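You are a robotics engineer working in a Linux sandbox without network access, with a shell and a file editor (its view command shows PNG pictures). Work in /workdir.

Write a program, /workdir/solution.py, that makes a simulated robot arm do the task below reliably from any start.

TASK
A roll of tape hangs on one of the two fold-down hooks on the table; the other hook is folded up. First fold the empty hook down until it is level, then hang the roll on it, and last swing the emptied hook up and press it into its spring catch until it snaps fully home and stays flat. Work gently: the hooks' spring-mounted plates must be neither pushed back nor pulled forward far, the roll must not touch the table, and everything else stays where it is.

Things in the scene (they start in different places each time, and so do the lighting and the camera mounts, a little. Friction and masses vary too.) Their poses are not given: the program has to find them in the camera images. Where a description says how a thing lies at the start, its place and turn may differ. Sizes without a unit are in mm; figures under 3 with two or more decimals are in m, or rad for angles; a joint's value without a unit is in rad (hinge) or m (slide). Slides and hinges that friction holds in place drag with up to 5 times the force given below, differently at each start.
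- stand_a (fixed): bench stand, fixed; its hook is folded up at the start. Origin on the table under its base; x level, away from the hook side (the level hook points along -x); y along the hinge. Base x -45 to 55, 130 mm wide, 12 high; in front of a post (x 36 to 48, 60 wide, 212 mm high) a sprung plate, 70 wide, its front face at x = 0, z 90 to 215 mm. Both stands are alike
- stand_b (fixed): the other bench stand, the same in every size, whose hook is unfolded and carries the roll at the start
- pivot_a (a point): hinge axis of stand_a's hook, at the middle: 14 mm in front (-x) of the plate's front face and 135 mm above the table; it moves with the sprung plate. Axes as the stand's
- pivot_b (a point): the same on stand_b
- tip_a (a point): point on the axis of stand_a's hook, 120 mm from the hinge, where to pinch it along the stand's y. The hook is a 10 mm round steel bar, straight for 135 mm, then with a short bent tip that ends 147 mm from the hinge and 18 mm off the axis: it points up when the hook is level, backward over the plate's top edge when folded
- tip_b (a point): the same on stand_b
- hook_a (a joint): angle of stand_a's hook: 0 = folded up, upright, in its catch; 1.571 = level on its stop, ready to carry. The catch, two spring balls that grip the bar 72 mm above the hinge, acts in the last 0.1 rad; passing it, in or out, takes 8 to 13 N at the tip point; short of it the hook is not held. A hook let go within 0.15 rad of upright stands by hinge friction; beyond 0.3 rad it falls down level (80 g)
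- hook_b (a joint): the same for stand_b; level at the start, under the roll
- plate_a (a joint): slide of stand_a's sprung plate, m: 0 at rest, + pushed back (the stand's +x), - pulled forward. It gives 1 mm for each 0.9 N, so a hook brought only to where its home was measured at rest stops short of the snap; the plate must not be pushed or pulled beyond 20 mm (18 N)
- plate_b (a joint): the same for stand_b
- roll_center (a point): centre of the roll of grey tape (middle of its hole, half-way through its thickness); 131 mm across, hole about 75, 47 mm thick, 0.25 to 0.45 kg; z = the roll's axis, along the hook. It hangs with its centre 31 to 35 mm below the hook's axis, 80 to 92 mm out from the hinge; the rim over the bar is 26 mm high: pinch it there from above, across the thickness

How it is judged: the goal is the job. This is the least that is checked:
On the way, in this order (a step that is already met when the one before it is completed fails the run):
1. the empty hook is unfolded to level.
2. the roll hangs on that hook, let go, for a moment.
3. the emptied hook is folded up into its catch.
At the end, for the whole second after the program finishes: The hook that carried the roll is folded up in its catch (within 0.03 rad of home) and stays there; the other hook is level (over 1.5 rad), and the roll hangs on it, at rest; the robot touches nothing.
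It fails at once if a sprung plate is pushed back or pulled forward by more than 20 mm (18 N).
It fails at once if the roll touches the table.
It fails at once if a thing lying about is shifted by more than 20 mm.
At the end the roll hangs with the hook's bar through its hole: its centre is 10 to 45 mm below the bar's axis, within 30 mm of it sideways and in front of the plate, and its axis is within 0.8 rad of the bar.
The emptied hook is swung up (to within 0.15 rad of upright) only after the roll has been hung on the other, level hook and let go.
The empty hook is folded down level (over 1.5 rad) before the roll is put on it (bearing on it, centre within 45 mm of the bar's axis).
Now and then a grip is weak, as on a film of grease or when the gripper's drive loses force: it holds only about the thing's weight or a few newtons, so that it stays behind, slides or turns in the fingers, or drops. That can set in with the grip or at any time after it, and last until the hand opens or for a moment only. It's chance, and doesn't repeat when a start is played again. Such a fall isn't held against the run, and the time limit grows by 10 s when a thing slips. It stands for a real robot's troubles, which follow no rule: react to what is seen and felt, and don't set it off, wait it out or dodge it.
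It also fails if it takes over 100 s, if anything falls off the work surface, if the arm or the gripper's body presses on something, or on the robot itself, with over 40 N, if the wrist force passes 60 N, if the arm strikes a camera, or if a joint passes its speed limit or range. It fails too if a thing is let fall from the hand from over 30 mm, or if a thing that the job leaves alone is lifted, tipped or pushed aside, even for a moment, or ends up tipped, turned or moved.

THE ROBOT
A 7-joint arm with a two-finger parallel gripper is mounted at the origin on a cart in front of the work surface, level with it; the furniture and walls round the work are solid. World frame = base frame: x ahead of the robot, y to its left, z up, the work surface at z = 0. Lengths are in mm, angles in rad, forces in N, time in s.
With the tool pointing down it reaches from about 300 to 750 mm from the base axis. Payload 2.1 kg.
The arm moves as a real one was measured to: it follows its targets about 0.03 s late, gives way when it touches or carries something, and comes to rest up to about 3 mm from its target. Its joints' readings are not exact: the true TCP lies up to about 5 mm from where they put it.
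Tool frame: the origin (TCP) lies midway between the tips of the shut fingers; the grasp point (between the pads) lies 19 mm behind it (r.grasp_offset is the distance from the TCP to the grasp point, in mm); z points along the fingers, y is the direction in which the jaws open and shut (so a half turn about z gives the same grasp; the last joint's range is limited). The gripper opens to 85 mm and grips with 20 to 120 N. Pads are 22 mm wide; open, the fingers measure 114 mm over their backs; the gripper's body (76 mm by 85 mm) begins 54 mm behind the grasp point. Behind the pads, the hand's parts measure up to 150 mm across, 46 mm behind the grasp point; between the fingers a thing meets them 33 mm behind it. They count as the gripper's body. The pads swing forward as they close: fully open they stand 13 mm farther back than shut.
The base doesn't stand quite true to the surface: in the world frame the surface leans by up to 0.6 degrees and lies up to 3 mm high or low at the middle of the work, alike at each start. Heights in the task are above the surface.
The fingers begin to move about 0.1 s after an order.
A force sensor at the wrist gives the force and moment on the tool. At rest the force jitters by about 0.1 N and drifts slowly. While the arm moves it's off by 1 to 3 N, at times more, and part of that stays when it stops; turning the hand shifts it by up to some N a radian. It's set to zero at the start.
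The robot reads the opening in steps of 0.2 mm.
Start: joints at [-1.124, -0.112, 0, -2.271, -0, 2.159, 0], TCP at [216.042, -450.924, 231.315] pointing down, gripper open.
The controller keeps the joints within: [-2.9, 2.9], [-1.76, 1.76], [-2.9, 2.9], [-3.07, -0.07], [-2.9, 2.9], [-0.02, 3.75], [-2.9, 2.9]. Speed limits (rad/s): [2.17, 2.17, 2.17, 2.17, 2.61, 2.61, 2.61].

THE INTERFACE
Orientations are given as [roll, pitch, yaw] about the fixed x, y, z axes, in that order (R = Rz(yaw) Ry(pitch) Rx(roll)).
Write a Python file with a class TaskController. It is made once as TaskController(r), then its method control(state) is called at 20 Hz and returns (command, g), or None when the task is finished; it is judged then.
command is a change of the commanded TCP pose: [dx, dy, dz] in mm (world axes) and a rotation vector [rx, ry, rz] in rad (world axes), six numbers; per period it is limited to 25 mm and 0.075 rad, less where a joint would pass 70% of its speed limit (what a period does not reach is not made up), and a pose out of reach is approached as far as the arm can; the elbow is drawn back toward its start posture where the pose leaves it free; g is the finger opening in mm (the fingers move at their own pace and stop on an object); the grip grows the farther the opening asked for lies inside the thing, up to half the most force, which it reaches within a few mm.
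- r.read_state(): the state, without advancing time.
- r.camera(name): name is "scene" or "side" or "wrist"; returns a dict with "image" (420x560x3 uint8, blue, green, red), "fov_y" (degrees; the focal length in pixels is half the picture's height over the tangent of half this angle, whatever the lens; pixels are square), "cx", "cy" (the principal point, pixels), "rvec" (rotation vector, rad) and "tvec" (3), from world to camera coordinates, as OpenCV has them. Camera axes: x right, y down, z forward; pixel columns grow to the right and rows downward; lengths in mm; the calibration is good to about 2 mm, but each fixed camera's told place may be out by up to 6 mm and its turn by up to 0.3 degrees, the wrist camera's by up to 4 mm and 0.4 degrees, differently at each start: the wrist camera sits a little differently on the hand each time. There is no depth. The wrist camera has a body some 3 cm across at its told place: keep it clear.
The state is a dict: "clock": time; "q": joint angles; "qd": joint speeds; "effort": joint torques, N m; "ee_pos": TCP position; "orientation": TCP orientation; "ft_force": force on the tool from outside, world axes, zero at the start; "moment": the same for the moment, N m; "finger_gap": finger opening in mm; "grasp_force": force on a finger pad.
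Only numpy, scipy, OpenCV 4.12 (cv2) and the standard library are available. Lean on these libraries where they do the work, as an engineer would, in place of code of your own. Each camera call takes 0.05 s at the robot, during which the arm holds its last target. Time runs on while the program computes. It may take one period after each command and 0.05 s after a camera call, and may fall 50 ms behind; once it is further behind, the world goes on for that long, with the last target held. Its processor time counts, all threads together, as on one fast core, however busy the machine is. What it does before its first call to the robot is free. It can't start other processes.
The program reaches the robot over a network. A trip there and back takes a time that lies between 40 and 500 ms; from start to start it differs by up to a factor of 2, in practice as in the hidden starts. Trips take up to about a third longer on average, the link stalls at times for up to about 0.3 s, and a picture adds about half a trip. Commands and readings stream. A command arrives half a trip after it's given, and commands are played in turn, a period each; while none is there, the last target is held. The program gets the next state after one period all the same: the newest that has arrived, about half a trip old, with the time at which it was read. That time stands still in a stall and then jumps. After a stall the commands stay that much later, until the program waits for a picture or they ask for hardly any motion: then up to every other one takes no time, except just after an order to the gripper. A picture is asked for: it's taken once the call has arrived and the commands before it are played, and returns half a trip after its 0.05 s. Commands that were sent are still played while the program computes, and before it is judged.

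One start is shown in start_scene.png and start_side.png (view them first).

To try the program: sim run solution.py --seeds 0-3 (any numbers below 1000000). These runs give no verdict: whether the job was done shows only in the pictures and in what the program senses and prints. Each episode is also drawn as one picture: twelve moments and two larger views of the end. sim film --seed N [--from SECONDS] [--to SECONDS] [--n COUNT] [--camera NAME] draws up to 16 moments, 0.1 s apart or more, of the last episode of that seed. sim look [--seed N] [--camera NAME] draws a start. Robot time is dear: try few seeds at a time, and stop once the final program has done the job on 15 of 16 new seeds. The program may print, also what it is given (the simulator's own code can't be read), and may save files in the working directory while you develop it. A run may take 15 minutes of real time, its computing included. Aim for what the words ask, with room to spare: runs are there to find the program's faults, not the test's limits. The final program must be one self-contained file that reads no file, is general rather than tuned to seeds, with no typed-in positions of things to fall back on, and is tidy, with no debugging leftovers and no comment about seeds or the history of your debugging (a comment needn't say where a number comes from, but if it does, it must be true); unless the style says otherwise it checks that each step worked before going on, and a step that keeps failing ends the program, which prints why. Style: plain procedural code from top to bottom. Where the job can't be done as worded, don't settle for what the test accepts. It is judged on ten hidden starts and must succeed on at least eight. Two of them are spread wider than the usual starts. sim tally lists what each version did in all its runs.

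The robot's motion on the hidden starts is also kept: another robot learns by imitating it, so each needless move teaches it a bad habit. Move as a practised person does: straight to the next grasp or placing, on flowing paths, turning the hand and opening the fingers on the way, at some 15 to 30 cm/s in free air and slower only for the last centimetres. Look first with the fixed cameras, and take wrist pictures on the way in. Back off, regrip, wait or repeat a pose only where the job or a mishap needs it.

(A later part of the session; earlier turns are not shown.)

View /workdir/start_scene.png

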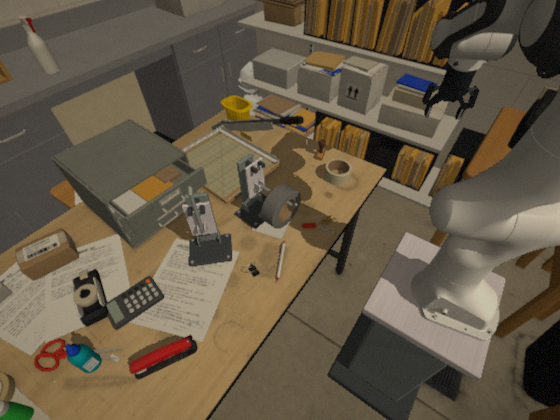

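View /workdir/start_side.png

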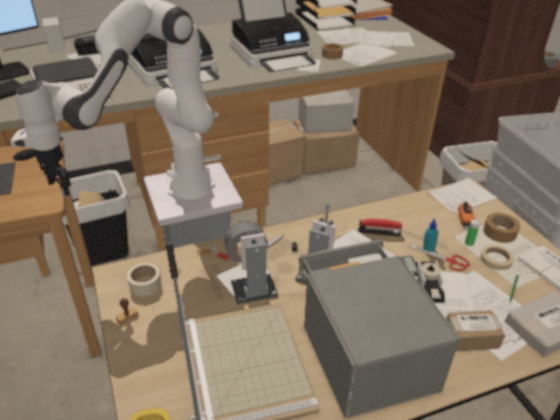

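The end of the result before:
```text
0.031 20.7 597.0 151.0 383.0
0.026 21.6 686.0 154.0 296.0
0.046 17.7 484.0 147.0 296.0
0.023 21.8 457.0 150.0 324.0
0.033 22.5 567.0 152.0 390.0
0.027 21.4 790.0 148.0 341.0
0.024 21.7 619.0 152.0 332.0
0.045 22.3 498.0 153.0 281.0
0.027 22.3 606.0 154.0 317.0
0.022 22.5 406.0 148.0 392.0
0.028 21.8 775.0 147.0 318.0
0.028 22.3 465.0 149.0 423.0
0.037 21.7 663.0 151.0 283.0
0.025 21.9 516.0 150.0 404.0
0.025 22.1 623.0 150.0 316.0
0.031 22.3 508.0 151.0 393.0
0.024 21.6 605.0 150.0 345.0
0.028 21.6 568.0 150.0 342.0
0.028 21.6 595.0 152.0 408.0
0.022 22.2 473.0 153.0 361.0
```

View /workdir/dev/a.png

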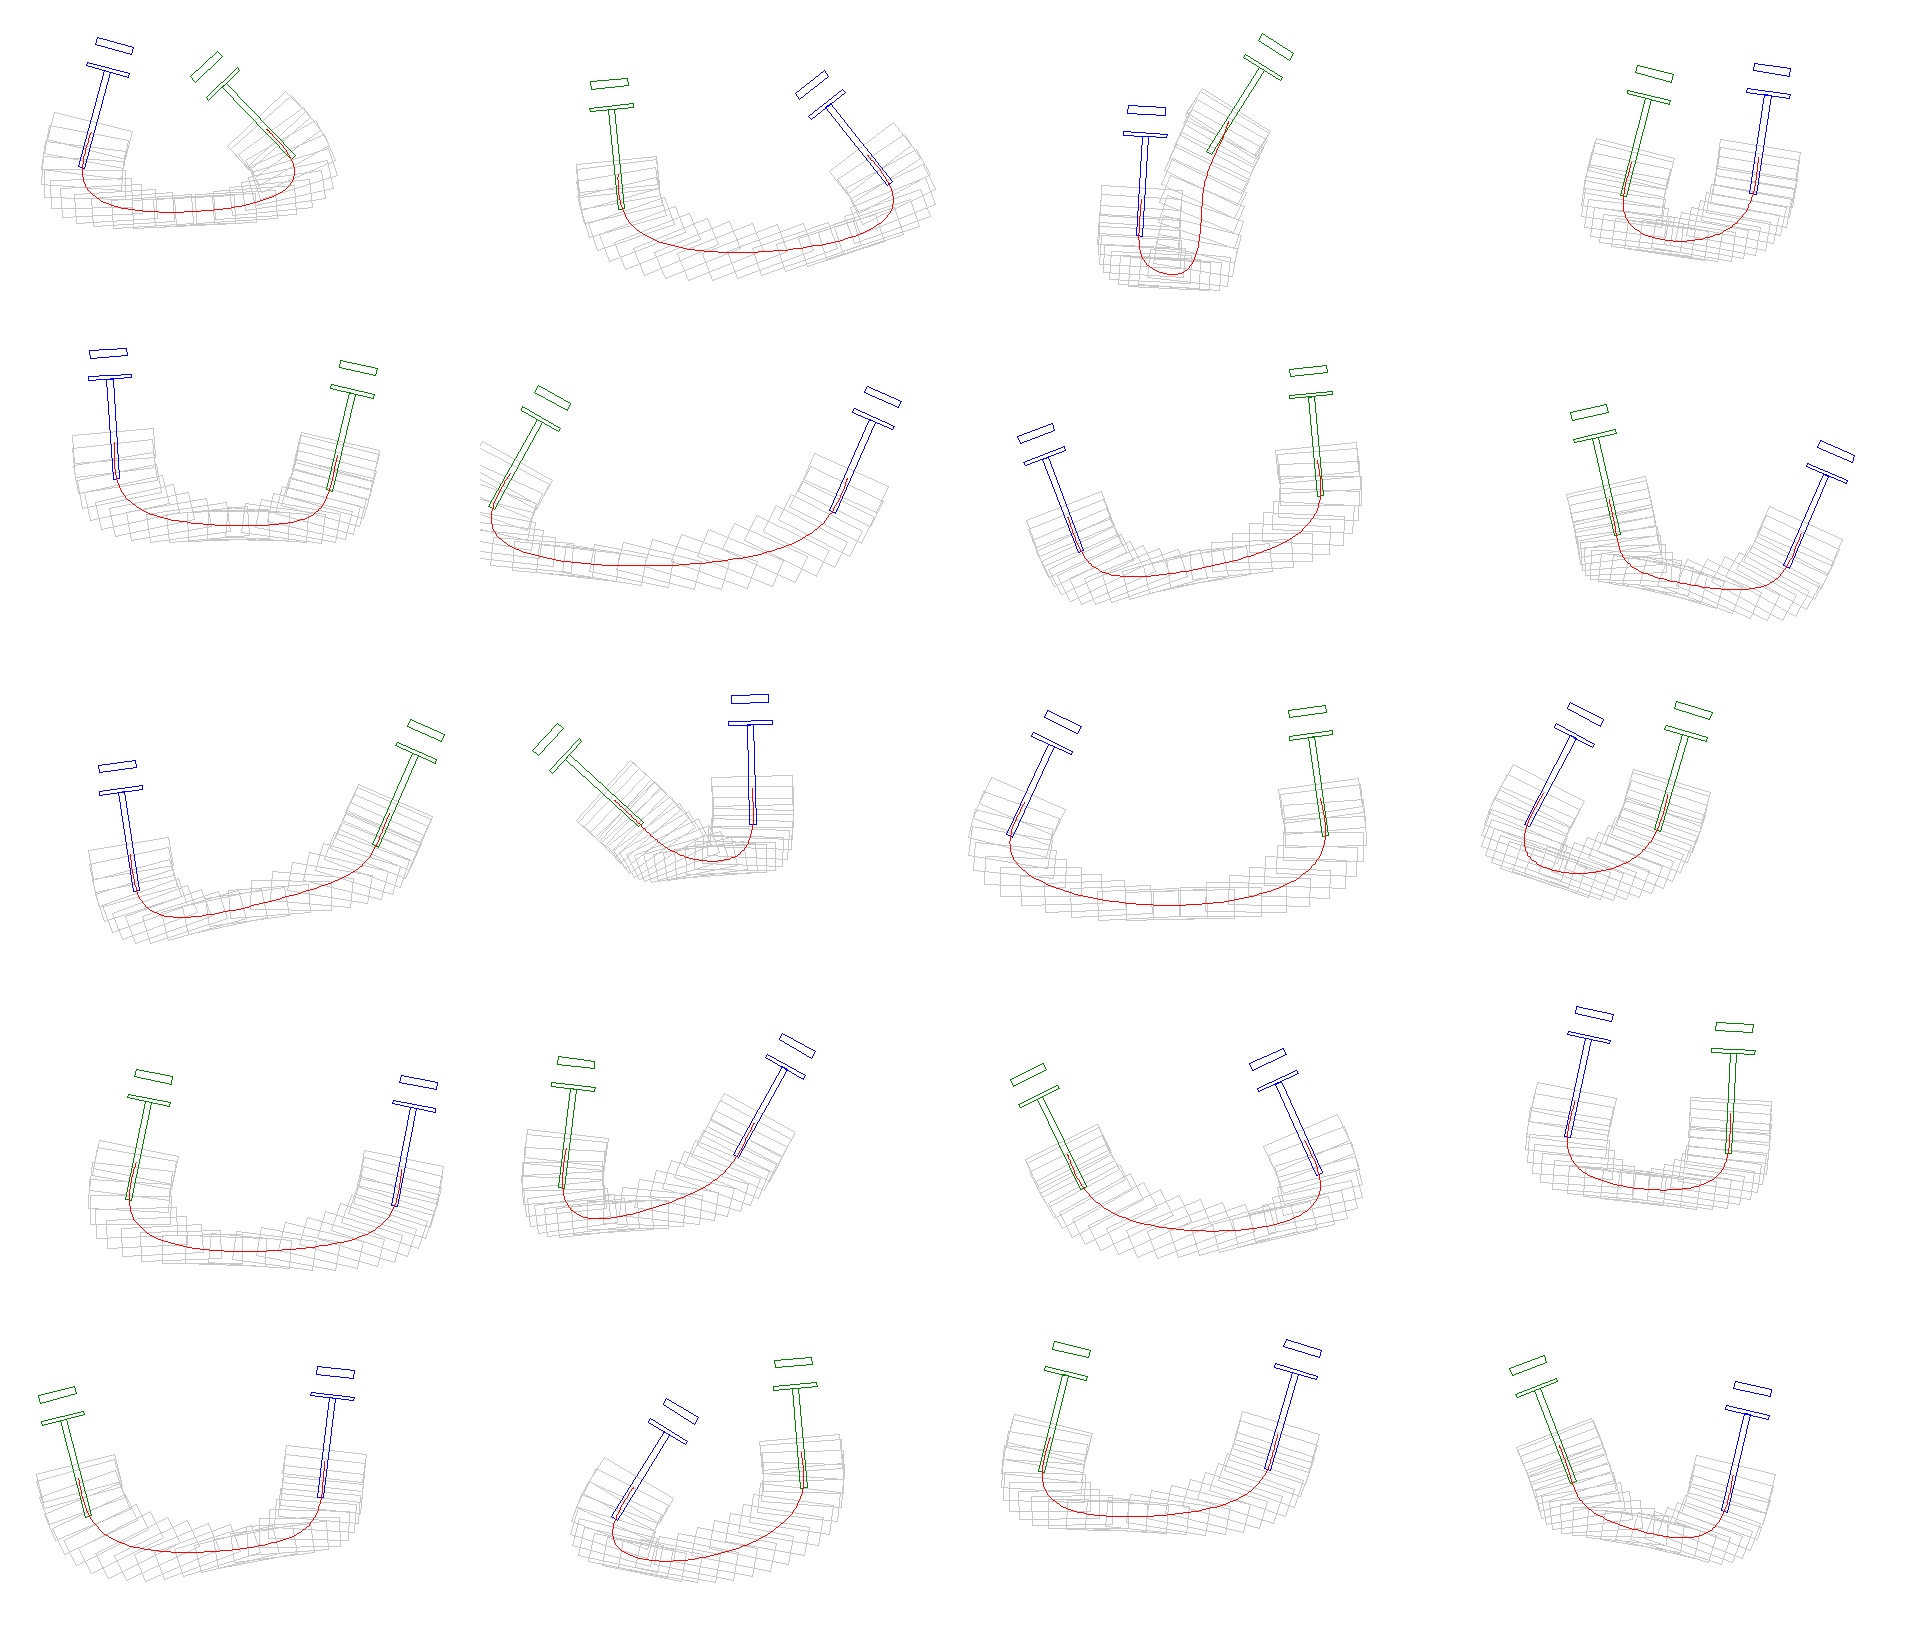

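```bash
cd /workdir; cat > dev/job.py <<'E'


# ------------------------------------------------------------------- the job
HOOK_GAP, ROLL_GAP = 38.0, 64.0
PINCH_DEPTH = 12.0
ROLL_GRIP = 45.0


class Failed(Exception):
    pass


def hook_pose(stand, angle, push=0.0):
    reach = np.hypot(stand[X], stand[Y])
    tilt = np.clip((reach - 640) / 600, -0.25, 0.25) + 0.2 * np.tanh(angle / 0.2)
    pinch = PIVOT + TIP_ARM * np.array([-np.sin(angle), 0, np.cos(angle)]) + [push, 0, 0]
    return hand_at(stand, pinch + PINCH_DEPTH * np.array([np.sin(tilt), 0, -np.cos(tilt)]), tilt=tilt)


def backed(pose, d):
    return np.r_[pose[:3] - d * tool_rotation(pose).as_matrix()[:, 2], pose[3:]]


def up(pose, z):
    return np.r_[pose[:2], z, pose[3:]]


def job(arm):
    score, a, b = find_stands(arm.r)
    mark(arm, 'found', score, a, b)
    st = arm.r.read_state()
    arm.mount_error, q = find_mount_error(picture(arm.r, "wrist"), st["ee_pos"], Rotation.from_euler("xyz", st["orientation"]).as_matrix())
    a[Z] = b[Z] = 0
    arm.gap = HOOK_GAP
    look = backed(hook_pose(a, 0), 85)
    yield from move(arm, up(arm.pose + 0.15 * (look - arm.pose), 360), up(arm.pose + 0.85 * (look - arm.pose), 360), look)
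    a, q = look_closely(wrist_picture(arm), a, False)
    mark(arm, 'a', a, q)
    grip = hook_pose(a, 0)
    yield from move(arm, backed(grip, 50), grip, top=180, last=(15, 70))
    mark(arm, 'close')
    arm.free_force = arm.state["ft_force"]
    arm.gap = 8
    yield from hold(arm, 0.9)
    mark(arm, 'pull')
    for pose in timed(np.array([hook_pose(a, t) for t in np.linspace(0, 0.25, 50)]), 40):
        yield from step(arm, pose)
    for pose in timed(np.array([hook_pose(a, t) for t in np.linspace(0.25, LEVEL, 100)]), 100, (15, 40)):
        yield from step(arm, pose)
    yield from hold(arm, 0.4)
    mark(arm, 'open')
    arm.gap = ROLL_GAP
    a[HOOK] = LEVEL
    yield from hold(arm, 0.3)
    turn = LEVEL * np.sign(np.arctan2(b[Y], b[X]) - b[YAW])
    look = hand_at(b, (b[RX], 0, 240), turn)
    yield from move(arm, up(arm.pose, 260), up(arm.pose + 0.7 * (look - arm.pose), 270), look)
    b, q = look_closely(wrist_picture(arm), b, True)
    mark(arm, 'b', b, q)
    path, c = plan_carry(b, a)
    grip = hand_at(b, b[RX:RYAW] + [0, 0, ROLL_GRIP], turn)
    yield from move(arm, backed(grip, 50), grip, top=180, last=(15, 70))
    mark(arm, 'close', c)
    arm.gap = 35
    yield from hold(arm, 0.7)
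    mark(arm, 'carry')
    path = np.column_stack([path + [0, 0, ROLL_GRIP, turn], np.zeros(len(path))])
    for pose in timed(path, 220, (20, 50)):
        yield from step(arm, pose)
    yield from hold(arm, 0.4)
    mark(arm, 'open')
    arm.gap = ROLL_GAP
    yield from hold(arm, 0.3)
    look = backed(hook_pose(b, LEVEL), 110)
    yield from move(arm, up(arm.pose, 260), up(arm.pose + 0.7 * (look - arm.pose), 270), look)
    b, q = look_closely(wrist_picture(arm), b, False)
    arm.gap = HOOK_GAP
    mark(arm, 'b', b, q)
    grip = hook_pose(b, LEVEL)
    yield from move(arm, backed(grip, 50), grip, top=180, last=(15, 70))
    mark(arm, 'close')
    arm.gap = 8
    yield from hold(arm, 0.9)
    mark(arm, 'swing')
    for pose in timed(np.array([hook_pose(b, t) for t in np.linspace(LEVEL, 0.15, 100)]), 100):
        yield from step(arm, pose)
    mark(arm, 'press')
    for pose in timed(np.array([hook_pose(b, t) for t in np.linspace(0.15, 0.0, 30)] + [hook_pose(b, 0, d) for d in np.linspace(0.5, 12, 20)]), 20):
        yield from step(arm, pose)
        if force(arm, b)[0] < -14:
            break
    yield from hold(arm, 0.3)
    yield from move(arm, hook_pose(b, 0), top=40)
    yield from hold(arm, 0.3)
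    mark(arm, 'open')
    arm.gap = HOOK_GAP
    yield from hold(arm, 0.3)
    yield from move(arm, backed(arm.pose, 85))
    b[HOOK] = 0
    mark(arm, 'end', *look_closely(wrist_picture(arm), b, False))
    picture(arm.r, 'scene'); picture(arm.r, 'side')


class TaskController:
    def __init__(self, r):
        state = r.read_state()
        self.arm = SimpleNamespace(r=r, state=state, pose=np.r_[state["ee_pos"], state["orientation"][2], 0.0],
                                   gap=85.0, free_force=np.zeros(3), mount_error=np.zeros(3))
        self.steps = job(self.arm)

    def control(self, state):
        self.arm.state = state
        return next(self.steps, None)
E
cat > dev/wrap.py <<'E'


import pickle as _pk, time as _tm
np.set_printoptions(precision=2,suppress=True,linewidth=200)
_LOG=[];_PICS=[];_MARKS=[]
def mark(arm,name,*a):
    _MARKS.append((len(_LOG),name,a));print('%.2f'%arm.state['clock'],name,*[np.array(x) for x in a])
class _R:
    def __init__(s,r): s.r=r;s.grasp_offset=r.grasp_offset
    def read_state(s): return s.r.read_state()
    def camera(s,n):
        c=s.r.camera(n);_PICS.append(dict(c,name=n,k=len(_LOG),state=s.r.read_state()));return c
_T=TaskController
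class TaskController(_T):
    def __init__(s,r):
        s.fn='/workdir/dev/last.pkl';super().__init__(_R(r))
    def control(s,st):
        o=super().control(st);_LOG.append((st,s.arm.pose.copy(),s.arm.gap))
        if o is None or len(_LOG)%100==0:
            _pk.dump((_LOG,_PICS if o is None else [],_MARKS),open(s.fn,'wb'))
        return o
E
cat > dev/go.sh <<'E'
#!/bin/bash
# usage: go.sh seed...
cd /workdir; mkdir -p dev/log
cat ${SRC:-dev/vis.py dev/mot.py dev/job.py} dev/wrap.py > dev/try.py
for s in "$@"; do rm -f dev/last.pkl; sim run dev/try.py --seeds $s | grep -v '^1 run'; mv dev/last.pkl dev/log/$s.pkl; done
E
chmod +x dev/go.sh
cat > dev/show.py <<'E'
import sys,pickle,numpy as np
np.set_printoptions(precision=1,suppress=True,linewidth=200,formatter={'float':lambda x:'%6.1f'%x})
L,P,M=pickle.load(open(f'/workdir/dev/log/{sys.argv[1]}.pkl','rb'));t0,t1=float(sys.argv[2]),float(sys.argv[3]);stp=int(sys.argv[4]) if len(sys.argv)>4 else 1
s=None
for k,(st,p,g) in enumerate(L):
    for m in M:
        if m[0]==k:
            if m[1] in('a','b'): s=m[2][0]
            if t0<=st['clock']<=t1: print('--',m[1])
    if t0<=st['clock']<=t1 and k%stp==0:
        if s is None: s=np.zeros(4)
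        c,n=np.cos(s[3]),np.sin(s[3]);R=np.array([[c,-n,0],[n,c,0],[0,0,1]])
        print('%.2f'%st['clock'],'cmd',(p[:3]-s[:3])@R,'ee',(st['ee_pos']-s[:3])@R,'F',st['ft_force']@R,'M',st['moment']@R*10,'g %.0f %.1f %.0f'%(g,st['finger_gap'],st['grasp_force']))
E
dev/go.sh 0
```

```text
seed 0: ran (32.97 s, 0.83 s of it while the program computed)
  peaks (forces smoothed over 0.04 s; joint_speed as a share of its limit): {'wrist_N': 8.49, 'joint_speed': 0.61}
  printed:
    0.00 found 2.7561805 [ 584.87  326.43   -0.67   -0.26    0.   -100.      0.    102.      0.  ] [562.14 138.25  -1.87   0.76   1.57 -97.91   0.   102.     0.  ]
    5.02 a [ 587.23  328.77   -2.36   -0.24    0.   -100.      0.    102.      0.  ] [0.62 0.45]
    6.22 close
    7.12 pull
    10.78 open
    12.93 b [566.14 139.99  -1.87   0.78   1.57 -97.39   0.44  99.97  -0.01] [0.58 0.67 0.66]
    14.30 close 21.146890033924755
    15.01 carry
    19.03 open
    22.11 b [569.21 140.32  -1.28   0.77   1.57 -97.39   0.44  99.97  -0.01] [0.55 0.73]
    23.48 close
    24.39 swing
    26.40 press
    29.74 open
    30.89 end [568.1  139.04  -4.84   0.77   0.   -97.39   0.44  99.97  -0.01] [0.57 0.21]
seed 0 drawn, picture: /workdir/pics/film_23_0.png
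```

View /workdir/pics/film_23_0.png

```bash
cd /workdir; python3 dev/show.py 0 5 11.2; python3 dev/show.py 0 13.8 19.6 2
```

```bash
cd /workdir; python3 dev/show.py 0 23.2 30.5
```

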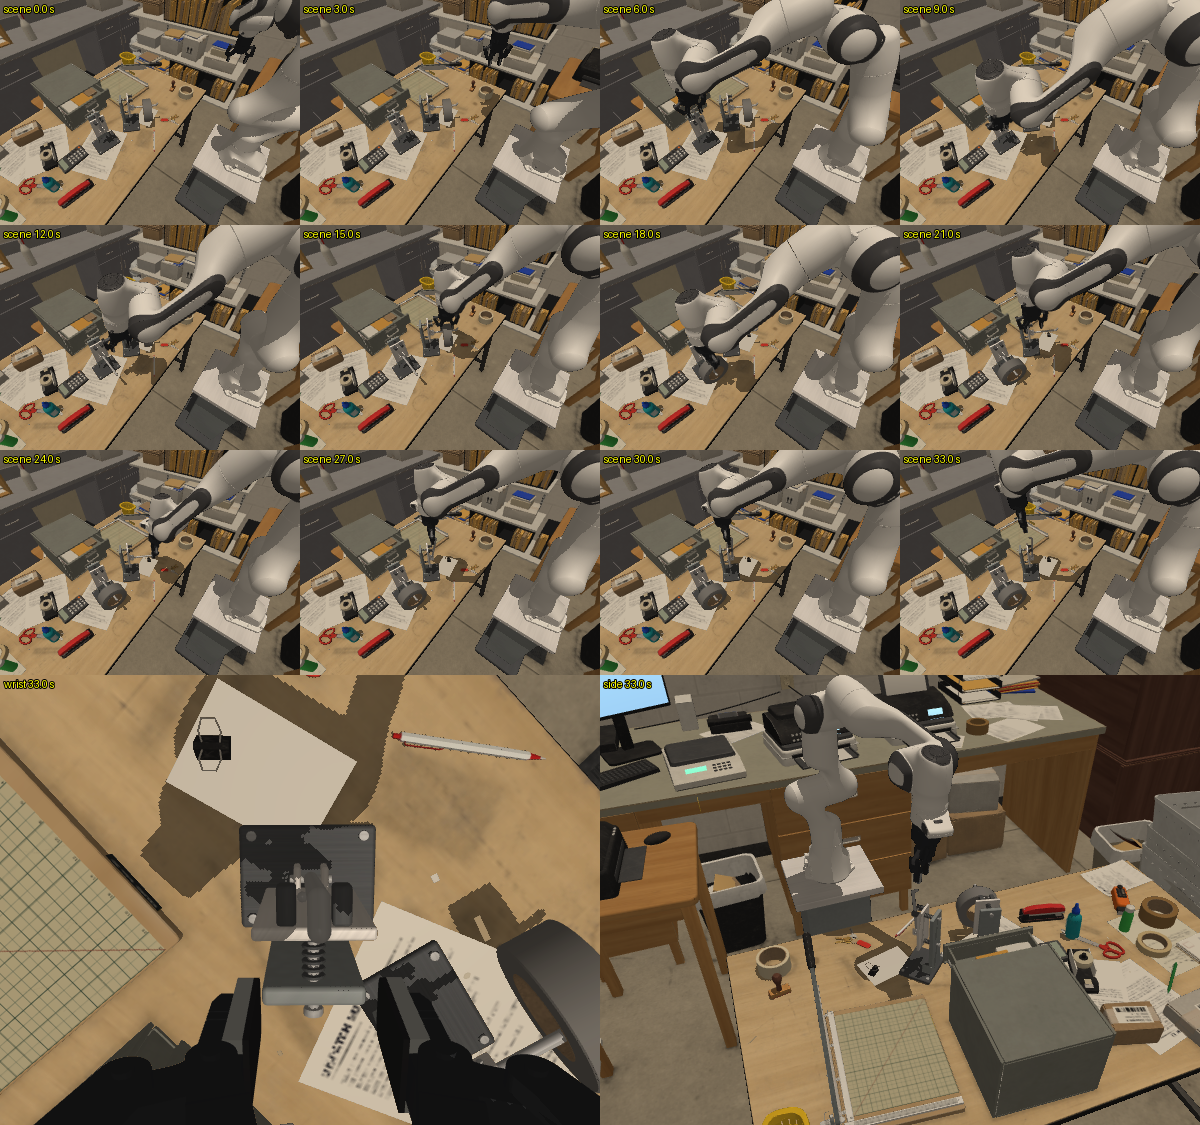

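```text
-- a
5.02 cmd [ -19.3   -2.4  330.0] ee [ -19.8   -4.1  329.3] F [  -0.5    0.4   -0.6] M [   0.4    1.3    0.2] g 38 38.1 0
5.27 cmd [ -19.2   -2.4  328.9] ee [ -18.4   -2.8  329.6] F [  -0.7   -0.6    0.1] M [  -0.7    1.4    0.0] g 38 38.1 0
5.33 cmd [ -19.0   -2.2  326.5] ee [ -18.3   -2.9  329.6] F [  -0.9   -0.4   -0.1] M [  -0.6    1.4    0.1] g 38 38.1 0
5.38 cmd [ -18.7   -2.0  322.5] ee [ -18.2   -2.9  329.5] F [  -1.0   -0.1    0.1] M [  -0.6    1.5    0.1] g 38 38.1 0
5.43 cmd [ -18.2   -1.7  316.8] ee [ -18.1   -3.2  329.2] F [  -0.6   -0.6    0.0] M [  -0.8    1.1    0.0] g 38 38.1 0
5.47 cmd [ -17.7   -1.3  309.6] ee [ -18.0   -3.4  328.6] F [  -0.6   -0.4    0.4] M [  -0.6    0.9    0.1] g 38 38.1 0
5.53 cmd [ -17.0   -1.0  301.3] ee [ -18.1   -3.5  326.8] F [  -0.4   -0.6    1.1] M [  -0.9    1.1    0.0] g 38 38.1 0
5.58 cmd [ -16.4   -0.7  292.4] ee [ -18.1   -3.3  323.5] F [  -1.0   -0.3    1.7] M [  -0.6    1.2    0.1] g 38 38.1 0
5.63 cmd [ -15.8   -0.4  283.5] ee [ -18.0   -3.1  317.9] F [  -1.6    0.0    1.5] M [  -0.6    1.3    0.1] g 38 38.1 0
5.67 cmd [ -15.2   -0.3  275.1] ee [ -17.8   -2.9  311.6] F [  -0.5   -0.3    1.8] M [  -0.8    1.5    0.1] g 38 38.1 0
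5.73 cmd [ -14.8   -0.2  267.8] ee [ -17.2   -2.6  300.8] F [  -0.3   -0.6    1.7] M [  -0.8    1.5    0.1] g 38 38.1 0
5.78 cmd [ -14.4   -0.1  262.1] ee [ -16.4   -2.2  290.5] F [  -0.3   -1.1    0.5] M [  -0.6    1.4   -0.0] g 38 38.1 0
5.83 cmd [ -14.2   -0.1  257.6] ee [ -15.6   -1.7  280.5] F [  -0.2   -0.5   -0.8] M [  -0.6    1.3    0.1] g 38 38.1 0
5.88 cmd [ -14.0   -0.0  253.9] ee [ -14.8   -1.5  271.4] F [  -0.3   -1.0   -0.2] M [  -0.6    1.3    0.0] g 38 38.1 0
5.93 cmd [ -13.8   -0.0  250.4] ee [ -14.1   -1.4  264.0] F [   0.1    0.1   -0.9] M [  -0.8    1.3    0.1] g 38 38.1 0
5.98 cmd [ -13.6   -0.0  247.2] ee [ -13.6   -1.4  258.5] F [  -0.4    0.3   -0.8] M [  -0.5    1.4    0.0] g 38 38.1 0
6.03 cmd [ -13.4   -0.0  244.8] ee [ -13.3   -1.4  254.8] F [  -0.6   -0.0   -0.8] M [  -0.6    1.2    0.1] g 38 38.1 0
6.08 cmd [ -13.4   -0.0  243.5] ee [ -13.3   -1.5  252.3] F [  -0.8    0.3   -0.7] M [  -0.7    1.4    0.2] g 38 38.1 0
6.13 cmd [ -13.3   -0.0  243.1] ee [ -13.3   -1.5  250.1] F [  -1.1   -0.4    0.0] M [  -0.7    1.4    0.1] g 38 38.1 0
6.18 cmd [ -13.3    0.0  243.0] ee [ -13.4   -1.5  247.6] F [  -0.9   -0.3    0.4] M [  -0.6    1.4    0.1] g 38 38.1 0
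-- close
6.22 cmd [ -13.3    0.0  243.0] ee [ -13.3   -1.6  245.9] F [  -0.5   -1.0   -0.1] M [  -0.8    1.4   -0.0] g 8 38.1 0
6.28 cmd [ -13.3    0.0  243.0] ee [ -13.0   -1.5  242.9] F [  -1.1   -0.3   -1.0] M [  -0.7    1.4    0.1] g 8 38.1 0
6.33 cmd [ -13.3    0.0  243.0] ee [ -12.7   -1.5  242.0] F [  -0.7   -0.1   -0.9] M [  -0.6    1.3    0.1] g 8 38.1 0
6.38 cmd [ -13.3    0.0  243.0] ee [ -12.6   -1.3  241.9] F [  -0.4    0.1   -0.3] M [  -0.6    1.2   -0.0] g 8 38.1 0
6.43 cmd [ -13.3    0.0  243.0] ee [ -12.6   -1.3  242.2] F [  -0.8   -0.2   -0.1] M [  -0.7    1.4    0.1] g 8 38.1 0
6.48 cmd [ -13.3    0.0  243.0] ee [ -12.7   -1.2  242.5] F [  -0.8   -0.1   -0.1] M [  -0.5    1.3    0.1] g 8 33.3 0
6.53 cmd [ -13.3    0.0  243.0] ee [ -12.8   -1.1  242.7] F [  -0.8   -0.2    0.2] M [  -0.7    1.5    0.0] g 8 25.9 0
6.58 cmd [ -13.3    0.0  243.0] ee [ -12.8   -1.1  242.8] F [  -0.8   -0.1   -0.1] M [  -0.5    1.4    0.1] g 8 19.7 0
6.62 cmd [ -13.3    0.0  243.0] ee [ -12.9   -1.1  242.7] F [  -0.5    5.5   -0.8] M [  18.6    1.1    0.6] g 8 12.2 4
6.68 cmd [ -13.3    0.0  243.0] ee [ -13.0    0.8  242.9] F [  -0.4    0.4   -0.6] M [   2.0    1.3    0.1] g 8 8.9 42
6.73 cmd [ -13.3    0.0  243.0] ee [ -12.9    0.7  242.9] F [  -0.5    1.6    0.6] M [   4.2    1.3    0.3] g 8 8.9 43
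6.78 cmd [ -13.3    0.0  243.0] ee [ -12.9    0.6  242.8] F [  -0.7    2.2    0.1] M [   6.4    1.4    0.3] g 8 8.9 43
6.83 cmd [ -13.3    0.0  243.0] ee [ -12.9    0.6  242.9] F [  -0.8    2.0   -0.0] M [   6.1    1.4    0.2] g 8 8.9 43
6.88 cmd [ -13.3    0.0  243.0] ee [ -13.0    0.6  242.9] F [  -0.7    2.0   -0.1] M [   6.4    1.3    0.3] g 8 8.9 43
6.92 cmd [ -13.3    0.0  243.0] ee [ -13.0    0.6  242.8] F [  -0.8    2.2   -0.1] M [   6.4    1.3    0.3] g 8 8.9 43
6.97 cmd [ -13.3    0.0  243.0] ee [ -13.0    0.6  242.9] F [  -0.8    2.0   -0.1] M [   6.3    1.3    0.3] g 8 8.9 43
7.03 cmd [ -13.3    0.0  243.0] ee [ -13.0    0.7  242.9] F [  -0.7    2.0   -0.1] M [   6.3    1.4    0.4] g 8 8.9 43
7.08 cmd [ -13.3    0.0  243.0] ee [ -13.0    0.6  242.9] F [  -0.7    2.1   -0.1] M [   6.4    1.4    0.3] g 8 8.9 43
-- pull
7.12 cmd [ -13.5    0.0  243.0] ee [ -13.0    0.7  242.9] F [  -0.8    2.0   -0.1] M [   6.4    1.4    0.3] g 8 8.9 43
7.18 cmd [ -13.9    0.0  243.0] ee [ -13.0    0.7  242.9] F [  -0.9    2.1   -0.1] M [   6.4    1.4    0.3] g 8 8.9 43
7.23 cmd [ -14.7    0.0  243.0] ee [ -13.0    0.7  242.8] F [  -0.8    2.1   -0.1] M [   6.5    1.5    0.4] g 8 8.9 43
7.28 cmd [ -15.6   -0.0  243.0] ee [ -12.9    0.7  242.9] F [  -0.7    2.0   -0.5] M [   6.2    1.7    0.3] g 8 8.9 43
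7.33 cmd [ -16.5   -0.0  243.0] ee [ -12.8    0.7  242.9] F [  -0.6    1.4   -0.7] M [   5.4    2.1    0.1] g 8 8.9 43
7.38 cmd [ -17.5   -0.0  243.0] ee [ -12.9    0.8  242.9] F [   0.0    1.0   -0.4] M [   3.7    1.8   -0.2] g 8 8.9 43
7.43 cmd [ -18.5    0.0  242.9] ee [ -13.4    0.8  242.9] F [   0.7    0.9   -0.8] M [   2.7    1.6    0.0] g 8 8.9 42
7.48 cmd [ -19.5   -0.0  242.9] ee [ -14.3    0.8  242.9] F [   1.6    1.3   -1.1] M [   3.4    1.8    0.1] g 8 8.9 42
7.53 cmd [ -20.5   -0.0  242.8] ee [ -15.2    0.9  242.9] F [   2.0    1.3   -1.6] M [   2.8   -0.0   -0.4] g 8 8.9 42
7.58 cmd [ -21.6    0.0  242.7] ee [ -15.9    0.9  242.9] F [   3.3    1.3   -2.2] M [   3.8   -3.8   -0.1] g 8 8.9 42
7.62 cmd [ -22.7   -0.0  242.7] ee [ -16.5    0.9  242.9] F [   3.3    1.4   -1.6] M [   3.8   -2.5    0.4] g 8 8.9 42
7.67 cmd [ -23.9   -0.0  242.6] ee [ -17.4    0.9  242.9] F [   2.4    1.4   -1.3] M [   4.3   -1.6    0.6] g 8 8.9 42
7.72 cmd [ -25.2    0.0  242.4] ee [ -18.5    0.9  242.9] F [   1.9    1.5   -1.8] M [   3.8   -2.7    0.4] g 8 8.9 42
7.78 cmd [ -26.5    0.0  242.3] ee [ -19.8    0.9  242.8] F [   1.7    1.4   -1.7] M [   3.4   -4.0    0.4] g 8 8.9 43
7.83 cmd [ -27.9   -0.0  242.1] ee [ -20.7    1.0  242.8] F [   1.5    0.8   -1.6] M [   3.0   -4.8    0.3] g 8 8.9 43
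7.87 cmd [ -29.4   -0.0  241.9] ee [ -21.7    1.0  242.7] F [   1.8    0.8   -1.1] M [   3.2   -5.2    0.2] g 8 8.9 43
7.93 cmd [ -31.1   -0.0  241.6] ee [ -23.2    0.9  242.6] F [   1.9    1.5   -1.3] M [   3.4   -5.5    0.4] g 8 8.9 43
7.98 cmd [ -32.9    0.0  241.3] ee [ -24.4    0.9  242.6] F [   1.8    0.7   -1.2] M [   3.3   -5.9    0.4] g 8 8.9 43
8.03 cmd [ -34.9    0.0  241.0] ee [ -25.3    0.9  242.5] F [   2.3    1.1   -1.4] M [   3.2   -6.5    0.3] g 8 8.9 43
8.07 cmd [ -36.9    0.0  240.6] ee [ -26.6    1.0  242.4] F [   2.7    1.6   -1.2] M [   3.2   -7.5    0.4] g 8 8.9 43
8.13 cmd [ -38.7    0.0  240.1] ee [ -28.3    1.0  242.2] F [   2.9    0.9   -1.0] M [   3.0   -8.8    0.4] g 8 8.9 43
8.18 cmd [ -40.1   -0.0  239.8] ee [ -29.8    1.0  242.1] F [   3.3    1.2   -0.7] M [   3.0  -10.4    0.5] g 8 8.9 43
8.23 cmd [ -40.8   -0.0  239.6] ee [ -31.5    1.0  241.9] F [   3.1    1.0    0.3] M [   2.9   -9.3    0.2] g 8 8.9 43
8.26 cmd [ -41.0   -0.0  239.6] ee [ -32.7    1.0  241.7] F [   3.6    1.0   -1.2] M [   3.5   -9.0    0.4] g 8 8.9 42
8.33 cmd [ -41.4   -0.0  239.5] ee [ -36.5    1.0  241.0] F [   3.0    0.2    0.3] M [   2.9   -9.9    0.5] g 8 8.9 42
8.38 cmd [ -42.4   -0.0  239.2] ee [ -37.7    1.0  240.9] F [   2.3    0.8   -0.6] M [   3.5   -7.3    0.7] g 8 8.9 42
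8.43 cmd [ -44.8    0.0  238.5] ee [ -39.0    1.0  240.4] F [   1.3    1.3   -1.0] M [   4.3   -4.5    0.8] g 8 8.9 42
8.47 cmd [ -48.3   -0.0  237.4] ee [ -39.4    0.9  240.3] F [   1.8    1.7   -0.6] M [   4.7   -5.3    1.1] g 8 8.9 42
8.53 cmd [ -52.8   -0.0  235.9] ee [ -39.2    1.0  240.3] F [   2.3    2.0    0.3] M [   4.4   -5.9    1.0] g 8 8.9 42
8.58 cmd [ -57.4    0.0  234.1] ee [ -39.4    1.0  240.2] F [   3.3    1.8    0.5] M [   4.3   -7.4    1.0] g 8 8.9 42
8.63 cmd [ -62.0   -0.0  232.0] ee [ -40.7    1.1  240.0] F [   4.4    0.5    1.1] M [   2.8  -10.9    0.5] g 8 8.9 42
8.68 cmd [ -66.4   -0.0  229.8] ee [ -43.2    1.1  239.4] F [   3.8    0.3    0.9] M [   2.6   -8.6    0.2] g 8 8.9 42
8.72 cmd [ -70.8   -0.0  227.4] ee [ -48.3    1.2  237.9] F [   3.8    0.9    1.8] M [   2.7   -7.7    1.0] g 8 8.9 42
8.78 cmd [ -75.1    0.0  224.8] ee [ -55.8    1.2  235.3] F [   3.0    0.8    0.7] M [   2.4   -6.1    1.0] g 8 8.9 42
8.82 cmd [ -79.3    0.0  222.1] ee [ -60.9    1.2  233.3] F [   1.3    1.0    0.3] M [   2.1   -4.8    1.1] g 8 8.9 42
8.88 cmd [ -83.3    0.0  219.1] ee [ -66.6    1.2  230.6] F [   1.1    1.1    1.4] M [   2.3   -4.7    1.4] g 8 8.9 42
8.93 cmd [ -87.3   -0.0  216.0] ee [ -69.8    1.3  228.9] F [   1.2    0.9    1.9] M [   2.9   -5.2    1.2] g 8 8.9 42
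8.97 cmd [ -91.0   -0.0  212.8] ee [ -73.4    1.3  226.6] F [   2.0    0.6    2.2] M [   3.3   -5.7    1.0] g 8 8.9 42
9.03 cmd [ -94.7   -0.0  209.4] ee [ -77.2    1.4  224.2] F [   1.6    0.6    2.0] M [   2.8   -5.8    0.6] g 8 8.9 42
9.08 cmd [ -98.2   -0.0  205.8] ee [ -82.0    1.4  220.9] F [   0.8    0.7    2.8] M [   3.4   -5.0    1.2] g 8 8.9 42
9.12 cmd [-101.6   -0.0  202.1] ee [ -85.6    1.5  218.2] F [   1.4    1.2    2.5] M [   3.3   -5.1    0.9] g 8 8.9 42
9.18 cmd [-104.8   -0.0  198.2] ee [ -90.4    1.5  214.2] F [   0.7    0.7    3.2] M [   2.5   -4.4    0.9] g 8 8.9 42
9.23 cmd [-107.8   -0.0  194.3] ee [ -94.3    1.5  210.7] F [   0.3    1.7    2.7] M [   3.5   -3.3    1.1] g 8 8.9 41
9.28 cmd [-110.7   -0.0  190.2] ee [ -97.3    1.6  207.6] F [   0.2    1.6    3.7] M [   3.5   -2.8    1.2] g 8 8.9 41
9.33 cmd [-113.4   -0.0  186.0] ee [-101.4    1.7  203.2] F [   0.3    1.7    2.7] M [   3.6   -2.3    1.2] g 8 8.9 41
9.38 cmd [-115.9   -0.0  181.6] ee [-104.6    1.6  199.4] F [   0.3    2.2    2.3] M [   5.1   -1.6    1.6] g 8 8.9 41
9.43 cmd [-118.2    0.0  177.2] ee [-107.8    1.7  195.6] F [   0.1    3.2    2.4] M [   6.3   -1.4    1.8] g 8 8.9 40
9.45 cmd [-120.4    0.0  172.7] ee [-108.9    1.7  194.3] F [   0.4    3.0    2.6] M [   6.4   -1.8    1.8] g 8 8.9 40
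9.52 cmd [-122.3    0.0  168.1] ee [-112.9    1.7  189.1] F [  -0.0    3.2    1.8] M [   7.2   -1.6    2.0] g 8 8.9 40
9.58 cmd [-124.1   -0.0  163.4] ee [-116.2    1.9  183.9] F [  -0.4    3.3    1.2] M [   7.0    0.2    1.9] g 8 8.9 40
9.62 cmd [-125.7    0.0  158.7] ee [-117.5    1.9  181.3] F [   0.5    3.6    2.1] M [   7.9   -0.2    2.3] g 8 8.9 40
9.68 cmd [-127.0   -0.0  153.9] ee [-118.9    1.9  178.2] F [   0.3    2.8    3.2] M [   7.4   -0.0    2.0] g 8 8.9 40
9.71 cmd [-128.2    0.0  149.0] ee [-120.0    1.9  175.8] F [  -0.4    3.2    2.5] M [   8.2    0.1    2.0] g 8 8.9 39
9.78 cmd [-129.1   -0.0  144.4] ee [-123.3    2.0  168.9] F [  -0.9    3.3    2.6] M [   7.8    0.9    2.0] g 8 8.9 39
9.82 cmd [-129.7   -0.0  140.5] ee [-125.2    2.0  164.4] F [  -0.5    3.8    2.0] M [   8.2    1.4    2.3] g 8 8.9 39
9.87 cmd [-130.1    0.0  137.6] ee [-126.9    2.1  159.9] F [  -1.7    3.4    1.6] M [   8.4    2.4    2.6] g 8 8.9 39
9.93 cmd [-130.4    0.0  135.5] ee [-128.6    2.2  153.8] F [  -1.7    3.7    1.7] M [   8.3    2.9    2.1] g 8 8.9 39
9.98 cmd [-130.5   -0.0  133.5] ee [-129.8    2.2  148.2] F [  -2.4    3.9    1.3] M [   8.5    3.8    2.2] g 8 8.9 39
10.03 cmd [-130.7    0.0  131.5] ee [-130.6    2.3  143.8] F [  -2.3    4.8    0.7] M [   9.2    4.5    2.6] g 8 8.9 39
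10.08 cmd [-130.8    0.0  129.5] ee [-131.1    2.4  140.1] F [  -2.0    4.4    1.2] M [   8.6    4.8    2.1] g 8 8.9 39
10.13 cmd [-130.9   -0.0  127.5] ee [-131.5    2.4  137.4] F [  -1.8    4.3    0.7] M [   9.0    5.3    2.4] g 8 8.9 39
10.18 cmd [-130.9    0.0  125.7] ee [-131.6    2.4  135.5] F [  -2.3    3.9    1.4] M [   8.3    5.2    2.2] g 8 8.9 39
10.23 cmd [-131.0   -0.0  124.4] ee [-131.7    2.4  134.2] F [  -2.6    3.9    1.6] M [   9.1    5.6    2.6] g 8 8.9 39
10.28 cmd [-131.0   -0.0  123.7] ee [-131.8    2.4  133.2] F [  -2.5    3.1    2.0] M [   8.0    5.5    2.0] g 8 8.9 39
10.33 cmd [-131.0   -0.0  123.4] ee [-132.0    2.4  131.3] F [  -2.2    3.9    1.8] M [   9.3    5.8    2.7] g 8 8.9 39
10.38 cmd [-131.0   -0.0  123.4] ee [-132.2    2.4  129.3] F [  -2.7    3.9    1.6] M [   9.1    5.8    2.5] g 8 8.9 39
10.43 cmd [-131.0   -0.0  123.4] ee [-132.3    2.5  127.2] F [  -2.4    4.0    1.5] M [   8.7    5.7    2.3] g 8 8.9 39
10.48 cmd [-131.0   -0.0  123.4] ee [-132.3    2.6  125.5] F [  -2.6    4.1    1.3] M [   8.6    6.1    2.3] g 8 8.9 39
10.53 cmd [-131.0   -0.0  123.4] ee [-132.3    2.6  124.7] F [  -2.8    3.9    1.0] M [   8.7    6.7    2.4] g 8 8.9 39
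10.58 cmd [-131.0   -0.0  123.4] ee [-132.1    2.5  124.6] F [  -2.8    3.8    1.6] M [   8.1    6.7    2.0] g 8 8.9 39
10.63 cmd [-131.0   -0.0  123.4] ee [-132.1    2.5  124.6] F [  -2.9    3.7    1.5] M [   8.5    7.0    2.1] g 8 8.9 39
10.68 cmd [-131.0   -0.0  123.4] ee [-132.1    2.5  124.6] F [  -2.9    3.7    1.4] M [   8.5    6.9    2.0] g 8 8.9 39
10.72 cmd [-131.0   -0.0  123.4] ee [-132.1    2.5  124.7] F [  -3.0    3.6    1.3] M [   8.6    7.2    2.0] g 8 8.9 39
-- open
10.78 cmd [-131.0   -0.0  123.4] ee [-132.0    2.5  124.7] F [  -3.1    3.6    1.3] M [   8.7    7.4    2.1] g 64 8.9 39
10.83 cmd [-131.0   -0.0  123.4] ee [-132.0    2.5  124.7] F [  -3.1    3.7    1.3] M [   8.8    7.5    2.1] g 64 8.9 39
10.88 cmd [-131.0   -0.0  123.4] ee [-131.9    2.5  124.7] F [  -3.1    3.8    1.5] M [   8.8    7.6    2.1] g 64 8.9 39
10.93 cmd [-131.0   -0.0  123.4] ee [-131.9    2.5  124.7] F [  -3.1    3.8    1.2] M [   8.8    7.7    2.1] g 64 8.9 39
10.98 cmd [-131.0   -0.0  123.4] ee [-131.8    2.5  124.7] F [  -3.0    3.8    1.1] M [   8.8    7.9    2.1] g 64 8.9 39
11.03 cmd [-131.0   -0.0  123.4] ee [-131.8    2.5  124.7] F [  -2.6    4.2    0.5] M [   9.4    8.5    3.0] g 64 9.3 10
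11.07 cmd [-131.0   -0.0  123.9] ee [-131.5    1.8  124.5] F [  -1.5    0.3   -0.4] M [  -0.7    5.7    0.3] g 64 14.7 0
11.12 cmd [-131.0   -0.0  125.1] ee [-130.6   -0.1  123.7] F [  -1.0   -0.9   -0.4] M [  -1.2    5.2   -0.1] g 64 22.1 0
11.18 cmd [-131.0   -0.1  127.5] ee [-129.5   -1.7  123.2] F [  -0.6   -0.8   -1.0] M [  -1.6    4.7   -0.2] g 64 30.8 0
13.86 cmd [ -97.6    0.5  164.1] ee [ -99.8    0.6  189.2] F [  -0.4    0.9   -0.2] M [   0.2    0.1   -0.0] g 64 64.0 0
13.95 cmd [ -97.4    0.5  155.7] ee [ -99.1    0.2  173.5] F [  -0.9    1.1   -0.1] M [   0.3    0.3    0.0] g 64 64.0 0
14.05 cmd [ -97.4    0.4  149.0] ee [ -98.8   -0.1  160.9] F [  -0.0    0.9   -0.9] M [   0.2    0.2    0.1] g 64 64.0 0
14.15 cmd [ -97.4    0.4  145.4] ee [ -98.5   -0.3  154.3] F [   0.3    0.8   -0.3] M [   0.1    0.2    0.0] g 64 64.0 0
14.25 cmd [ -97.4    0.4  145.0] ee [ -98.5   -0.1  149.8] F [  -0.1    0.3    0.2] M [   0.1    0.2    0.1] g 64 64.0 0
-- close
14.36 cmd [ -97.4    0.4  145.0] ee [ -98.6   -0.2  145.1] F [  -0.3    0.3   -0.9] M [   0.2    0.3    0.0] g 35 64.0 0
14.45 cmd [ -97.4    0.4  145.0] ee [ -98.3   -0.3  144.5] F [  -0.3    0.2   -0.0] M [   0.1    0.3    0.1] g 35 64.0 0
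14.54 cmd [ -97.4    0.4  145.0] ee [ -98.2   -0.4  144.9] F [  -0.3    0.2   -0.0] M [   0.0    0.2    0.1] g 35 60.4 0
14.66 cmd [ -97.4    0.4  145.0] ee [ -97.6   -0.5  145.4] F [   1.9    0.9    1.6] M [   2.3   -6.7   -0.4] g 35 45.7 65
14.75 cmd [ -97.4    0.4  145.0] ee [ -97.4   -0.4  145.5] F [   0.4    0.4   -0.0] M [   0.0   -1.4    0.0] g 35 45.7 64
14.86 cmd [ -97.4    0.4  145.0] ee [ -97.4   -0.4  145.5] F [   0.5    0.2    0.2] M [  -0.6   -1.3   -0.1] g 35 45.7 64
14.96 cmd [ -97.4    0.4  145.0] ee [ -97.4   -0.4  145.5] F [   0.4    0.6    0.7] M [   0.4   -1.0   -0.1] g 35 45.7 64
-- carry
15.05 cmd [ -97.5    0.4  147.4] ee [ -97.4   -0.4  145.5] F [   0.3    0.4    0.9] M [   0.5   -1.1   -0.1] g 35 45.7 64
15.16 cmd [ -98.0    0.3  153.3] ee [ -97.4   -0.4  145.5] F [   0.4    0.4    0.4] M [   0.0   -1.0   -0.1] g 35 45.7 64
15.25 cmd [-101.4   -0.1  165.2] ee [ -97.4   -0.4  145.9] F [   0.4    0.3   -4.3] M [  -0.1   -0.8    0.1] g 35 45.7 64
15.33 cmd [-112.5   -0.8  178.4] ee [ -98.4   -0.1  147.6] F [  -0.1    0.9   -6.7] M [   0.5    0.3   -0.0] g 35 45.7 64
15.45 cmd [-131.7   -1.0  186.0] ee [-100.5   -0.7  160.0] F [   2.3    0.7   -5.4] M [   0.4   -2.6    0.1] g 35 45.7 64
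15.56 cmd [-153.4    0.8  189.0] ee [-111.0   -2.0  178.7] F [   2.2   -0.5   -2.6] M [  -0.3   -4.1    0.2] g 35 45.7 64
15.66 cmd [-174.3    6.6  189.8] ee [-132.2   -2.6  188.7] F [   1.6   -1.6   -2.5] M [  -0.8   -1.6    0.1] g 35 45.7 64
15.75 cmd [-189.9   18.4  191.0] ee [-155.6   -1.0  188.9] F [  -0.3   -1.6   -4.0] M [  -1.5    1.6    0.1] g 35 45.7 64
15.86 cmd [-196.9   36.1  193.3] ee [-178.6    5.8  187.5] F [  -0.1   -1.0   -5.4] M [  -1.9    1.6    0.0] g 35 45.7 64
15.93 cmd [-195.3   57.3  195.2] ee [-189.9   14.2  188.4] F [  -1.5   -1.5   -5.3] M [  -2.4    2.8   -0.1] g 35 45.7 64
16.05 cmd [-188.3   78.1  196.2] ee [-198.6   34.7  191.8] F [  -1.8   -1.1   -4.1] M [  -0.9    1.9   -0.0] g 35 45.7 64
16.15 cmd [-178.6   97.8  196.9] ee [-197.7   56.8  194.2] F [  -1.0   -0.4   -4.7] M [  -0.0    2.6   -0.1] g 35 45.7 64
16.25 cmd [-167.3  116.7  197.3] ee [-189.4   78.7  195.1] F [  -0.8   -0.3   -3.9] M [   0.8    0.5   -0.1] g 35 45.7 64
16.35 cmd [-154.8  134.8  197.5] ee [-178.8   98.2  195.0] F [  -0.7   -0.3   -4.4] M [   0.5    0.2   -0.0] g 35 45.7 64
16.40 cmd [-141.5  152.3  197.7] ee [-173.4  107.3  195.0] F [  -0.8   -0.3   -3.8] M [  -0.7   -1.0    0.0] g 35 45.7 64
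16.56 cmd [-127.4  169.2  197.7] ee [-156.1  136.1  195.8] F [  -0.3    1.3   -4.4] M [   1.9   -0.4    0.1] g 35 45.7 64
16.66 cmd [-112.7  185.5  197.6] ee [-145.2  150.8  196.5] F [  -1.1   -0.5   -3.7] M [  -1.0    1.2   -0.1] g 35 45.7 64
16.75 cmd [ -97.3  201.3  197.4] ee [-132.7  165.9  196.2] F [  -0.6   -0.2   -4.1] M [  -0.5    0.6   -0.0] g 35 45.7 64
16.84 cmd [ -81.2  216.3  197.1] ee [-118.4  182.1  196.0] F [   0.7   -0.2   -4.1] M [   0.6   -0.6    0.0] g 35 45.7 64
16.96 cmd [ -64.5  230.5  196.7] ee [-100.5  200.6  195.8] F [  -0.9   -0.1   -4.3] M [   0.4    0.0   -0.0] g 35 45.7 64
17.04 cmd [ -46.9  243.7  196.1] ee [ -87.6  212.7  195.7] F [  -0.6   -0.7   -3.4] M [  -0.2    0.2   -0.0] g 35 45.7 64
17.15 cmd [ -28.4  255.6  195.2] ee [ -69.3  228.9  195.2] F [   0.1    0.8   -3.5] M [   0.3    0.0   -0.0] g 35 45.7 64
17.25 cmd [  -8.7  265.2  193.9] ee [ -51.8  242.9  194.5] F [  -0.4    0.2   -3.9] M [   0.5    0.1    0.0] g 35 45.7 64
17.33 cmd [  12.4  271.2  192.2] ee [ -36.7  252.9  193.8] F [  -0.1    0.1   -4.6] M [   0.3    0.2   -0.0] g 35 45.7 64
17.45 cmd [  34.1  271.0  190.3] ee [ -13.8  264.6  192.4] F [  -0.9    0.7   -5.0] M [   0.8    0.5   -0.0] g 35 45.7 64
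17.56 cmd [  54.0  262.2  189.3] ee [   9.3  271.8  190.2] F [   0.2    2.0   -5.8] M [   1.5    0.1    0.1] g 35 45.7 64
17.64 cmd [  69.7  247.0  188.3] ee [  27.5  273.3  188.2] F [   1.2    1.8   -5.1] M [   2.9   -0.2    0.1] g 35 45.7 64
17.74 cmd [  81.9  229.5  185.2] ee [  48.8  266.7  186.4] F [   0.0    2.8   -4.5] M [   3.8   -1.5    0.1] g 35 45.7 64
17.86 cmd [  89.9  215.6  176.9] ee [  68.6  247.1  185.5] F [   1.8    0.5   -4.3] M [   0.7   -2.1    0.2] g 35 45.7 64
17.96 cmd [  93.1  209.3  166.1] ee [  80.3  227.6  183.5] F [   1.1    0.4   -2.0] M [  -1.6   -1.4    0.0] g 35 45.7 64
18.05 cmd [  94.1  207.5  158.9] ee [  87.5  213.7  177.5] F [   0.8   -1.6   -2.2] M [  -3.0   -2.3   -0.1] g 35 45.7 64
18.16 cmd [  94.4  206.8  154.0] ee [  91.2  206.1  164.1] F [   0.4   -1.8   -5.3] M [  -2.8   -1.5   -0.0] g 35 45.7 64
18.26 cmd [  94.6  206.5  150.7] ee [  93.0  206.1  154.2] F [   0.1   -0.5   -5.9] M [  -0.5   -1.1   -0.0] g 35 45.7 64
18.36 cmd [  94.6  206.4  148.2] ee [  93.5  207.0  151.3] F [   0.1   -0.2   -4.2] M [   0.4   -1.0    0.0] g 35 45.7 64
18.38 cmd [  94.7  206.3  145.7] ee [  93.5  206.9  151.1] F [   0.2   -0.1   -3.9] M [   0.3   -0.8   -0.1] g 35 45.7 64
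18.56 cmd [  94.7  206.2  144.5] ee [  93.7  205.2  149.4] F [   0.1   -0.1   -0.5] M [   0.5   -0.7    0.0] g 35 45.7 64
18.65 cmd [  94.7  206.2  144.5] ee [  93.6  205.3  149.1] F [  -0.6    0.1    2.7] M [   1.4    1.9    0.1] g 35 45.7 65
18.74 cmd [  94.7  206.2  144.5] ee [  93.8  205.0  148.9] F [  -1.6    0.1    6.1] M [   1.8    3.8    0.1] g 35 45.7 65
18.86 cmd [  94.7  206.2  144.5] ee [  93.9  204.8  148.8] F [  -1.4    0.2    7.0] M [   2.0    4.1    0.2] g 35 45.7 65
18.94 cmd [  94.7  206.2  144.5] ee [  94.0  204.9  148.7] F [  -1.5   -0.2    7.2] M [   1.8    4.1    0.2] g 35 45.7 65
-- open
19.03 cmd [  94.7  206.2  144.5] ee [  94.1  205.0  148.7] F [  -1.6   -0.2    7.4] M [   1.8    4.3    0.2] g 64 45.7 65
19.16 cmd [  94.7  206.2  144.5] ee [  94.1  204.9  148.6] F [  -1.7   -0.1    8.3] M [   1.9    4.7    0.2] g 64 45.7 65
19.25 cmd [  94.7  206.2  144.5] ee [  94.1  204.9  148.6] F [  -1.7   -0.1    8.3] M [   1.9    4.7    0.2] g 64 45.7 65
19.36 cmd [  94.7  206.2  145.0] ee [  94.1  204.9  148.5] F [   0.1   -0.5    0.7] M [  -0.4   -0.9    0.1] g 64 48.2 0
19.46 cmd [  94.6  206.2  148.6] ee [  93.7  204.9  145.3] F [   0.1   -0.1   -0.3] M [  -0.1   -0.4    0.1] g 64 62.3 0
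19.55 cmd [  93.9  205.6  158.0] ee [  94.1  204.7  144.0] F [   0.5   -0.4   -0.5] M [  -0.2   -0.8    0.0] g 64 64.0 0
```

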